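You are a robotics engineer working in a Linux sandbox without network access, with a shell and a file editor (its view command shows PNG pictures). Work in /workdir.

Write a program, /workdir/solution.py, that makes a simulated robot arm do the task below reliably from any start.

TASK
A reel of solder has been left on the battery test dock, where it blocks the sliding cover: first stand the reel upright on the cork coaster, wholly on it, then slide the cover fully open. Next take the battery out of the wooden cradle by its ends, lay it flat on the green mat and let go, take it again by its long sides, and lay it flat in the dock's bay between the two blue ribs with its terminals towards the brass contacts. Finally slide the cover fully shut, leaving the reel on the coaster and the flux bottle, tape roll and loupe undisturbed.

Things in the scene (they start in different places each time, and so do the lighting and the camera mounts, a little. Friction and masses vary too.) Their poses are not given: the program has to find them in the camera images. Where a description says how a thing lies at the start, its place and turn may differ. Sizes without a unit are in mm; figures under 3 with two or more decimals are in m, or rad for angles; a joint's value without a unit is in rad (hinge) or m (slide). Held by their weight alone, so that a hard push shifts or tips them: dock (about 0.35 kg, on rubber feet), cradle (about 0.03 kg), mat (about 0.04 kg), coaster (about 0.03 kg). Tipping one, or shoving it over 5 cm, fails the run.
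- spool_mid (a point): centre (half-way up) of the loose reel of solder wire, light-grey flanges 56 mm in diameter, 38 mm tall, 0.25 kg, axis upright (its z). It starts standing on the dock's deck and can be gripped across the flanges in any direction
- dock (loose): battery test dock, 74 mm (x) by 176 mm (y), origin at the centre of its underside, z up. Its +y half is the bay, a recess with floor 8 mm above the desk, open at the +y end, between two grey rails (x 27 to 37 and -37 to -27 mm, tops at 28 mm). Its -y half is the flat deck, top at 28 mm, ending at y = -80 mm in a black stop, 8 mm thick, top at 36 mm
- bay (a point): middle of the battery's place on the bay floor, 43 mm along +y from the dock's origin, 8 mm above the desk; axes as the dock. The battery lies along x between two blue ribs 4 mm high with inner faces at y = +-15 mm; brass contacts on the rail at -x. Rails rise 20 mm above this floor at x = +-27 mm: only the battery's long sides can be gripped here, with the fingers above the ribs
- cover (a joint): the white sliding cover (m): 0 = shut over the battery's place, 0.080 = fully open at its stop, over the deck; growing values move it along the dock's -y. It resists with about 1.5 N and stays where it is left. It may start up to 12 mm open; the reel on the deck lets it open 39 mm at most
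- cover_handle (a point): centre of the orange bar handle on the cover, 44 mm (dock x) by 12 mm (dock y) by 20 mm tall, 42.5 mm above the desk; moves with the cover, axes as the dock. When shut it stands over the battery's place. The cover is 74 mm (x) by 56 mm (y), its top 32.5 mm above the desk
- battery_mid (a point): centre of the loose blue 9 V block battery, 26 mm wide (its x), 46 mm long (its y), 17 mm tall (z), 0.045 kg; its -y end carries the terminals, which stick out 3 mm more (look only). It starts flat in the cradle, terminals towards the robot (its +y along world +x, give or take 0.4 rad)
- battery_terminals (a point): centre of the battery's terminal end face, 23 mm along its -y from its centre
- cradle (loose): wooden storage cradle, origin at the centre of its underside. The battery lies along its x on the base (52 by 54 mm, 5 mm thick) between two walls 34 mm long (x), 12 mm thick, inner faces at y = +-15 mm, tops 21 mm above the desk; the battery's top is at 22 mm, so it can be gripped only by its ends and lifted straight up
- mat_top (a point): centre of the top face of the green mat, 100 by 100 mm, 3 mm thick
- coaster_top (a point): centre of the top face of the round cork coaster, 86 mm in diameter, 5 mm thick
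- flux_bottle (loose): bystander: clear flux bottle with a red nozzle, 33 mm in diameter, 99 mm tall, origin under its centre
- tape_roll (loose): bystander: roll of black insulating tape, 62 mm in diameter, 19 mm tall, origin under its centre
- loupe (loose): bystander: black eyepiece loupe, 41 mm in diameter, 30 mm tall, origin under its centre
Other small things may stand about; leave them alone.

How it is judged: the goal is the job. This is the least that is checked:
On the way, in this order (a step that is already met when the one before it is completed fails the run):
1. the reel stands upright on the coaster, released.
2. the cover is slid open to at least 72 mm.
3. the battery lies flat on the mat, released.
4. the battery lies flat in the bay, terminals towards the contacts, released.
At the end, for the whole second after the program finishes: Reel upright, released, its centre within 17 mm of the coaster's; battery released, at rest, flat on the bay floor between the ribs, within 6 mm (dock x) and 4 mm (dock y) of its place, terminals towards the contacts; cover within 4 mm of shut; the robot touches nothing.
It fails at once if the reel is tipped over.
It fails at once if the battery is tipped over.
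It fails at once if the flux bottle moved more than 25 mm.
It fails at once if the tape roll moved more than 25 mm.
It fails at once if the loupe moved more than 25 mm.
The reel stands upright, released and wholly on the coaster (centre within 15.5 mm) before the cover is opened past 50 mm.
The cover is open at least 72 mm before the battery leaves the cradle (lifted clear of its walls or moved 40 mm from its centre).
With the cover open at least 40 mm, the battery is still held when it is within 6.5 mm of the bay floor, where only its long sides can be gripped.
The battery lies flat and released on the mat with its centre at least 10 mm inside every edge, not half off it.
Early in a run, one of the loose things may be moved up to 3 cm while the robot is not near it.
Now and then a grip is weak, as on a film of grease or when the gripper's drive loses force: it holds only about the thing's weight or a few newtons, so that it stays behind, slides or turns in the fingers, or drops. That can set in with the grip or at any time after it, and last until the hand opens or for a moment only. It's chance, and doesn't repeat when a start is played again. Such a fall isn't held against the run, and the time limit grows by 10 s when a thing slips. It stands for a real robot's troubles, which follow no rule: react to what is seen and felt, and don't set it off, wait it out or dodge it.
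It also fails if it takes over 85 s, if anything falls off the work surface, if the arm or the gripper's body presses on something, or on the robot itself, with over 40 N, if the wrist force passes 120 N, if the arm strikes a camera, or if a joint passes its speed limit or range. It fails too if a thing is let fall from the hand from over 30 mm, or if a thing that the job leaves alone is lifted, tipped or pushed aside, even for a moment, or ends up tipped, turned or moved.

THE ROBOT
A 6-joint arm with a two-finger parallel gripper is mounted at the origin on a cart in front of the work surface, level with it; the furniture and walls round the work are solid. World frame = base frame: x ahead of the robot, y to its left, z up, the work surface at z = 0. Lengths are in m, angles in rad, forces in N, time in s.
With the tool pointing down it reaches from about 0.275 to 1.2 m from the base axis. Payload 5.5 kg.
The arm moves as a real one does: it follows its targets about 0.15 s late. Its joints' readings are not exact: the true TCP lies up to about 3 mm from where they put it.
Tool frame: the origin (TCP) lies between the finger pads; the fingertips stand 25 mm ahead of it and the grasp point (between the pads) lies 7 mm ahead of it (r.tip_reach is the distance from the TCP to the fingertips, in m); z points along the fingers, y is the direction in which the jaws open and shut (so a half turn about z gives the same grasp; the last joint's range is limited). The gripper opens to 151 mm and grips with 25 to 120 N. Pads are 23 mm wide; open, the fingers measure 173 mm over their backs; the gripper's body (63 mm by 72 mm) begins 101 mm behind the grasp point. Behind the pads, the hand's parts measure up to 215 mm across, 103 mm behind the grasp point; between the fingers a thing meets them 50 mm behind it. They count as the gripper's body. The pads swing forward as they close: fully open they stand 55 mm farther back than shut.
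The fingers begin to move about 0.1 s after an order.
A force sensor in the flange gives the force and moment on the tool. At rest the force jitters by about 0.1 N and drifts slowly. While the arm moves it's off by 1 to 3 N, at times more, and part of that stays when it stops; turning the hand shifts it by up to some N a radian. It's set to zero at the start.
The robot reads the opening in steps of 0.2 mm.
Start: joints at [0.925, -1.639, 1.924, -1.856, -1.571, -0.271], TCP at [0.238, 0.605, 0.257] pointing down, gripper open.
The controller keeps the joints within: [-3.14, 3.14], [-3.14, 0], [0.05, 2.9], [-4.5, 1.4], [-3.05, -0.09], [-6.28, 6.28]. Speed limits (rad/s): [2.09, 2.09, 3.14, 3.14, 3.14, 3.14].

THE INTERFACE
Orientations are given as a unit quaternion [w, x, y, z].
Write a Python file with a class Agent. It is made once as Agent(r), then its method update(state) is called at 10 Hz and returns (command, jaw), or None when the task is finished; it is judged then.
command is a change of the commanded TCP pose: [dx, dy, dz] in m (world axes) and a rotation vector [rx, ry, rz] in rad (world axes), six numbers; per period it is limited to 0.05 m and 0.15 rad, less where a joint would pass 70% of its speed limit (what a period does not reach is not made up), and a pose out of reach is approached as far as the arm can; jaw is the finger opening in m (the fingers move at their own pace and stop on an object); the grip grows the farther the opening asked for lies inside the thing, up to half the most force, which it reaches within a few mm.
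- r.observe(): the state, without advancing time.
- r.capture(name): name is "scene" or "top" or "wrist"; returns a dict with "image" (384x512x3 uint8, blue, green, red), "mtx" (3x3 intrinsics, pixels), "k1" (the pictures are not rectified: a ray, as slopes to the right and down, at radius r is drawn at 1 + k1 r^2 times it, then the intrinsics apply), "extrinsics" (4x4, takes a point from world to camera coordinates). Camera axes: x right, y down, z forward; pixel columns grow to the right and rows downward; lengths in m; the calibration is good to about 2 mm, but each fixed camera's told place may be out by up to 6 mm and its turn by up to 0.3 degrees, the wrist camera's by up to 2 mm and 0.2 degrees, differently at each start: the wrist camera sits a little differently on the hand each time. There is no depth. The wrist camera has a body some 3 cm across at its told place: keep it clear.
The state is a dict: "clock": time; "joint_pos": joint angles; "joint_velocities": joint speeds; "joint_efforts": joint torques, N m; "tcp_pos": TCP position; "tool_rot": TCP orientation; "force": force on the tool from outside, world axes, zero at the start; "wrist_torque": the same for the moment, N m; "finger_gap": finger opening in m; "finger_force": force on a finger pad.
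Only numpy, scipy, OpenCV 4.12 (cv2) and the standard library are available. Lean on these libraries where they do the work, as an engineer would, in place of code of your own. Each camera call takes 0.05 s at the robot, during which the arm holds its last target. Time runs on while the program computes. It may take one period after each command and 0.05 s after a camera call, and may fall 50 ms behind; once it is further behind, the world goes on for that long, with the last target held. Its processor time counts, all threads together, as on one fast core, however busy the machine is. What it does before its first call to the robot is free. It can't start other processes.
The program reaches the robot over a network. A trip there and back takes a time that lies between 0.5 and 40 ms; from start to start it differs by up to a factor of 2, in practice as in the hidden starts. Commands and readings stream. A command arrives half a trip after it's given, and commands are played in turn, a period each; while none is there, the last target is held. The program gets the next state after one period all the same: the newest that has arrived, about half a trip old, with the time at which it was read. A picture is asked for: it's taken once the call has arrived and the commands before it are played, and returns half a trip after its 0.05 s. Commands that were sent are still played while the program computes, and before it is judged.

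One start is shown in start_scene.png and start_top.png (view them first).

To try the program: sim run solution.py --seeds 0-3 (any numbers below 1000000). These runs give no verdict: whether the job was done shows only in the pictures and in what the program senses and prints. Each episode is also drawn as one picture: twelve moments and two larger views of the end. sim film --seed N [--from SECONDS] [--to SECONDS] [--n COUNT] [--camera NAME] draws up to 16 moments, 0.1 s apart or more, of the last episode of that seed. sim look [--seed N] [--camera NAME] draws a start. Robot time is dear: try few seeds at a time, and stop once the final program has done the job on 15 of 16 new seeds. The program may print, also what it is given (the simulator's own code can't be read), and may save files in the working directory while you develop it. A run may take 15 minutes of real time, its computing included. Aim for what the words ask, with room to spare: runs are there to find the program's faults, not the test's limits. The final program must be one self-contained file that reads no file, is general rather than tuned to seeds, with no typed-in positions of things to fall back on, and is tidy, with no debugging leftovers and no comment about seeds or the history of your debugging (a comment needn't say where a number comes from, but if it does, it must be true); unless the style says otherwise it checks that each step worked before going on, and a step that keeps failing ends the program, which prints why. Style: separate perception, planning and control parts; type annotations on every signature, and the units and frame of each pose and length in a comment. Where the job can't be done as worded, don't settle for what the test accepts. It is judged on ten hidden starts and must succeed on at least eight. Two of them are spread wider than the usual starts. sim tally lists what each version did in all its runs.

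View /workdir/start_scene.png

View /workdir/start_top.png

```bash
cd /workdir; ls -la; sim --help; sim run --help; sim look --help; sim film --help; nproc; python3 -V
```

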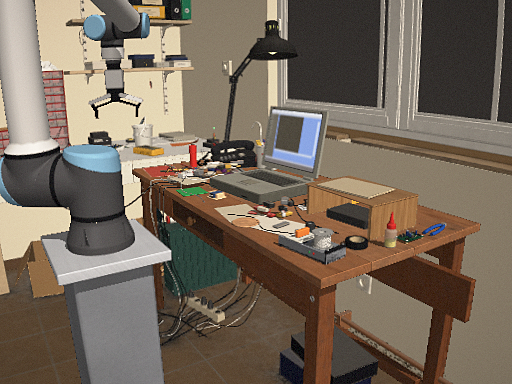

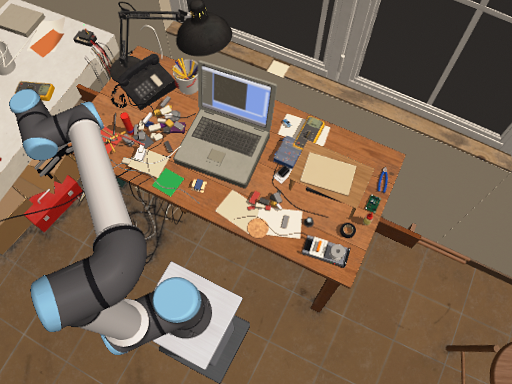

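```text
total 680
drwxr-xr-x  3 agent agent   4096 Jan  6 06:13 .
drwxr-xr-x 23 root  root    4096 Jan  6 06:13 ..
drwxr-xr-x  2 agent agent   4096 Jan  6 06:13 pics
-rw-r--r--  1 agent agent 370858 Jan  1  1970 start_scene.png
-rw-r--r--  1 agent agent 308095 Jan  1  1970 start_top.png
usage: sim [-h] {run,look,film,tally} ...

positional arguments:
  {run,look,film,tally}

options:
  -h, --help            show this help message and exit
usage: sim run [-h] [--seeds SEEDS] [--film] program

positional arguments:
  program

options:
  -h, --help     show this help message and exit
  --seeds SEEDS
  --film
usage: sim look [-h] [--seed SEED] [--camera CAMERA]

options:
  -h, --help       show this help message and exit
  --seed SEED
  --camera CAMERA
usage: sim film [-h] [--seed SEED] [--from START] [--to STOP] [--n N]
                [--camera CAMERA]

options:
  -h, --help       show this help message and exit
  --seed SEED
  --from START
  --to STOP
  --n N
  --camera CAMERA
4
Python 3.13.15
```

```bash
cd /workdir; mkdir -p d; cat > probe.py <<'E'
import numpy as np, cv2, pickle, time
class Agent:
    def __init__(s,r):
        s.r=r; print([a for a in dir(r) if not a.startswith('_')], r.tip_reach)
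        st=r.observe(); print(st)
        o={n:r.capture(n) for n in ['scene','top','wrist']}
        np.set_printoptions(precision=4,suppress=True)
        for n in o: print(n,{k:v for k,v in o[n].items() if k!='image'}, np.linalg.inv(o[n]['extrinsics']))
        pickle.dump((st,o),open('d/p_%d.pkl'%int(time.time()*1000),'wb'))
    def update(s,st): return None
E
sim run probe.py --seeds 0; ls pics d; for s in 1 2 3 4 5 6; do sim look --seed $s --camera top; done; sim look --seed 0 --camera wrist; sim tally
```

```text
seed 0: ran (1.53 s)
  peaks (forces smoothed over 0.04 s; joint_speed as a share of its limit): {'wrist_N': 0.04, 'joint_speed': 0.0}
  printed:
    ['IKError', 'capture', 'observe', 'tip_reach'] 0.025
    {'clock': 0.0, 'joint_pos': array([ 0.92499594, -1.63870207,  1.92420771, -1.85629848, -1.57080006,
           -0.27101064]), 'joint_velocities': array([ 0.00188469, -0.00087857, -0.00333193, -0.00129346, -0.00211049,
           -0.00042461]), 'joint_efforts': array([ 1.71941909e-02, -4.05397776e+01, -4.71371215e+01, -4.54094947e+00,
           -5.46264162e-03,  8.19101986e-03]), 'tcp_pos': array([0.23796656, 0.60488562, 0.25700684]), 'tool_rot': array([ 2.32870671e-06,  8.26461397e-01,  5.62993392e-01, -1.04945284e-06]), 'force': array([0., 0., 0.]), 'wrist_torque': array([-5.09248747e-05, -7.16529256e-04,  4.33435999e-04]), 'finger_force': 0.0, 'finger_gap': 0.150894}
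    scene {'mtx': array([[453.1196,   0.    , 257.968 ],
           [  0.    , 453.1196, 189.517 ],
           [  0.    ,   0.    ,   1.    ]]), 'k1': -0.15087454343803455, 'extrinsics': array([[ 0.8419, -0.5388, -0.031 , -0.4376],
           [-0.1663, -0.2043, -0.9647,  0.1403],
           [ 0.5134,  0.8173, -0.2616,  1.2496],
           [ 0.    ,  0.    ,  0.    ,  1.    ]])} [[ 0.8419 -0.1663  0.5134 -0.2498]
     [-0.5388 -0.2043  0.8173 -1.2284]
     [-0.031  -0.9647 -0.2616  0.4486]
     [ 0.      0.      0.      1.    ]]
    top {'mtx': array([[455.0316,   0.    , 252.2733],
           [  0.    , 455.0316, 197.157 ],
           [  0.    ,   0.    ,   1.    ]]), 'k1': -0.13119534443480435, 'extrinsics': array([[ 0.4739, -0.8806,  0.0021, -0.2463],
           [-0.7933, -0.4279, -0.433 ,  0.4521],
           [ 0.3822,  0.2035, -0.9014,  1.681 ],
           [ 0.    ,  0.    ,  0.    ,  1.    ]])} [[ 0.4739 -0.7933  0.3822 -0.1671]
     [-0.8806 -0.4279  0.2035 -0.3655]
     [ 0.0021 -0.433  -0.9014  1.7115]
     [ 0.      0.      0.      1.    ]]
    wrist {'mtx': array([[339.1898,   0.    , 258.7125],
           [  0.    , 339.1898, 200.5017],
           [  0.    ,   0.    ,   1.    ]]), 'k1': -0.049485883178995604, 'extrinsics': array([[ 0.9305, -0.3663, -0.0005, -0.0005],
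           [-0.3465, -0.8805,  0.3236,  0.5501],
           [-0.119 , -0.3009, -0.9462,  0.6693],
           [ 0.    ,  0.    ,  0.    ,  1.    ]])} [[ 0.9305 -0.3465 -0.119   0.2707]
     [-0.3663 -0.8805 -0.3009  0.6856]
     [-0.0005  0.3236 -0.9462  0.4553]
     [ 0.      0.      0.      1.    ]]
1 run
d:
p_1799216039692.pkl

pics:
picture: /workdir/pics/look_1.png
picture: /workdir/pics/look_2.png
picture: /workdir/pics/look_3.png
picture: /workdir/pics/look_4.png
picture: /workdir/pics/look_5.png
picture: /workdir/pics/look_6.png
picture: /workdir/pics/look_7.png
version 1, probe.py: 1 runs, on seeds 0; peak wrist force 0 N, highest fall 0 mm, largest shift of a thing to be left alone 0 mm
The program as it stands hasn't run.
```

```bash
cd /workdir; python3 -c "
import cv2,numpy as np
ims=[cv2.imread(f'pics/look_{i}.png') for i in range(1,7)]
print(ims[0].shape)
cv2.imwrite('d/m.png',np.vstack([np.hstack(ims[:3]),np.hstack(ims[3:])]))"
```

View /workdir/d/m.png

View /workdir/pics/look_7.png

```text
(384, 512, 3)
```

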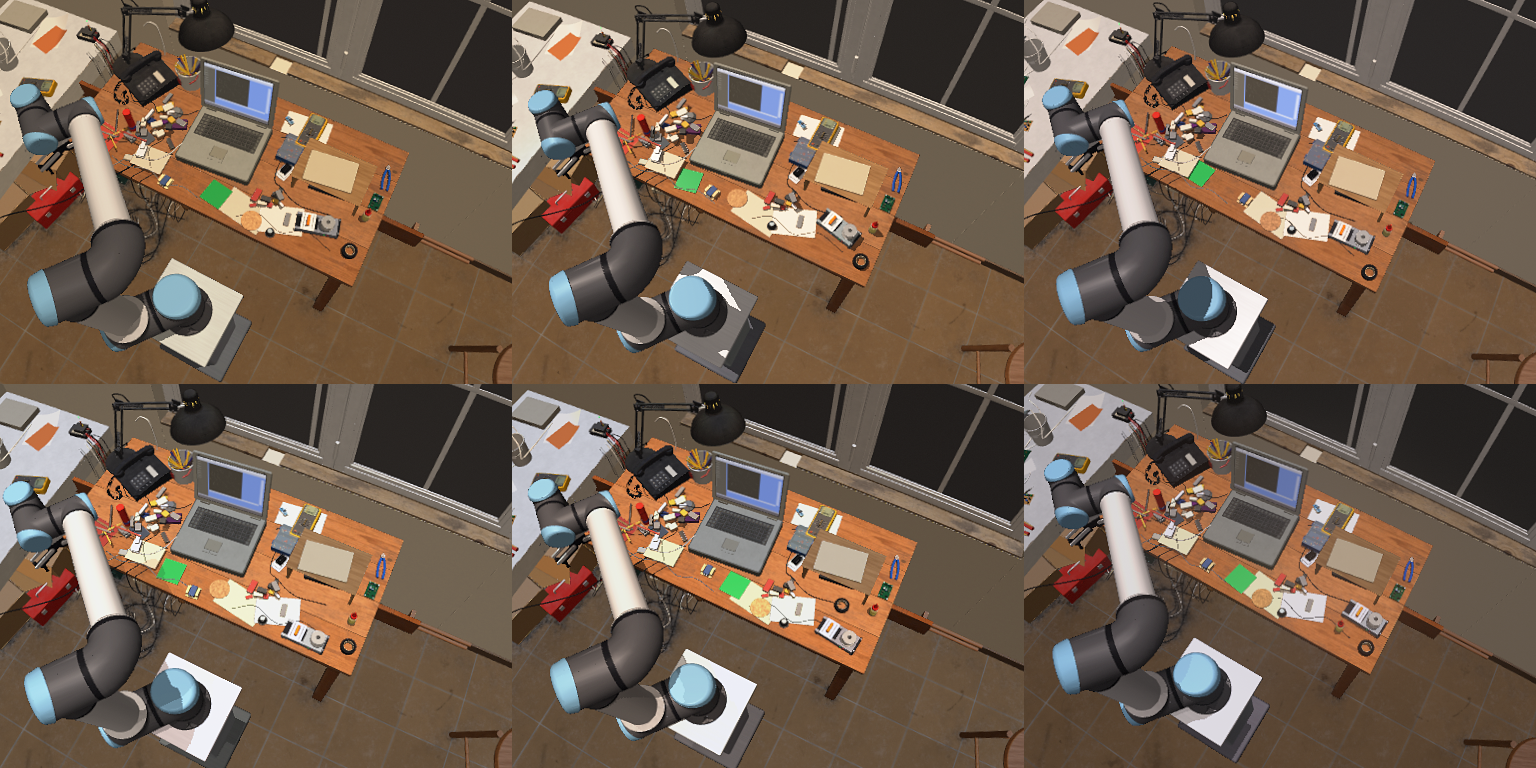

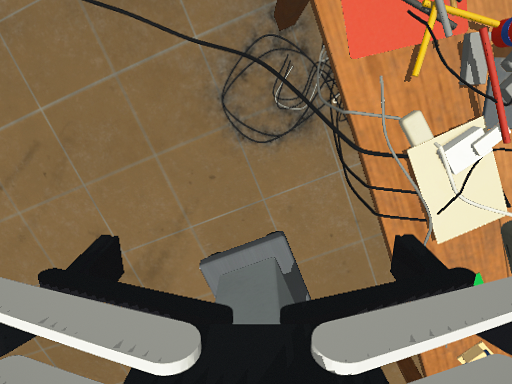

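```bash
cd /workdir; cat > d/u.py <<'E'
import numpy as np, cv2, pickle, glob
def proj(c,P):
    P=np.asarray(P,float); E=c['extrinsics']; q=P@E[:3,:3].T+E[:3,3]; s=q[...,:2]/q[...,2:]
    s=s*(1+c['k1']*(s**2).sum(-1,keepdims=True)); K=c['mtx']
    return s*[K[0,0],K[1,1]]+K[:2,2]
def ortho(c,x0,x1,y0,y1,res,z=0):
    X,Y=np.meshgrid(np.arange(x1,x0,-res),np.arange(y1,y0,-res),indexing='ij')
    uv=proj(c,np.stack([X,Y,X*0+z],-1)).astype('f4')
    return cv2.remap(c['image'],uv[...,0],uv[...,1],cv2.INTER_CUBIC)
E
cd d; python3 -c "
from u import *
st,o=pickle.load(open(glob.glob('p_*')[0],'rb'))
a=ortho(o['top'],.3,1.1,-.7,.8,.001)
for y in np.arange(-.6,.8,.1): cv2.putText(a,'%.1f'%y,(int((.8-y)*1000),790),0,.5,(255,255,255)); cv2.line(a,(int((.8-y)*1000),760),(int((.8-y)*1000),800),(255,255,255))
for x in np.arange(.4,1.1,.1): cv2.putText(a,'%.1f'%x,(0,int((1.1-x)*1000)),0,.5,(255,255,255)); cv2.line(a,(0,int((1.1-x)*1000)),(30,int((1.1-x)*1000)),(255,255,255))
cv2.imwrite('m.png',a)
cv2.imwrite('m2.png',cv2.resize(o['scene']['image'][90:300,120:490],None,fx=4,fy=4,interpolation=cv2.INTER_CUBIC))
"
```

View /workdir/d/m.png

View /workdir/d/m2.png

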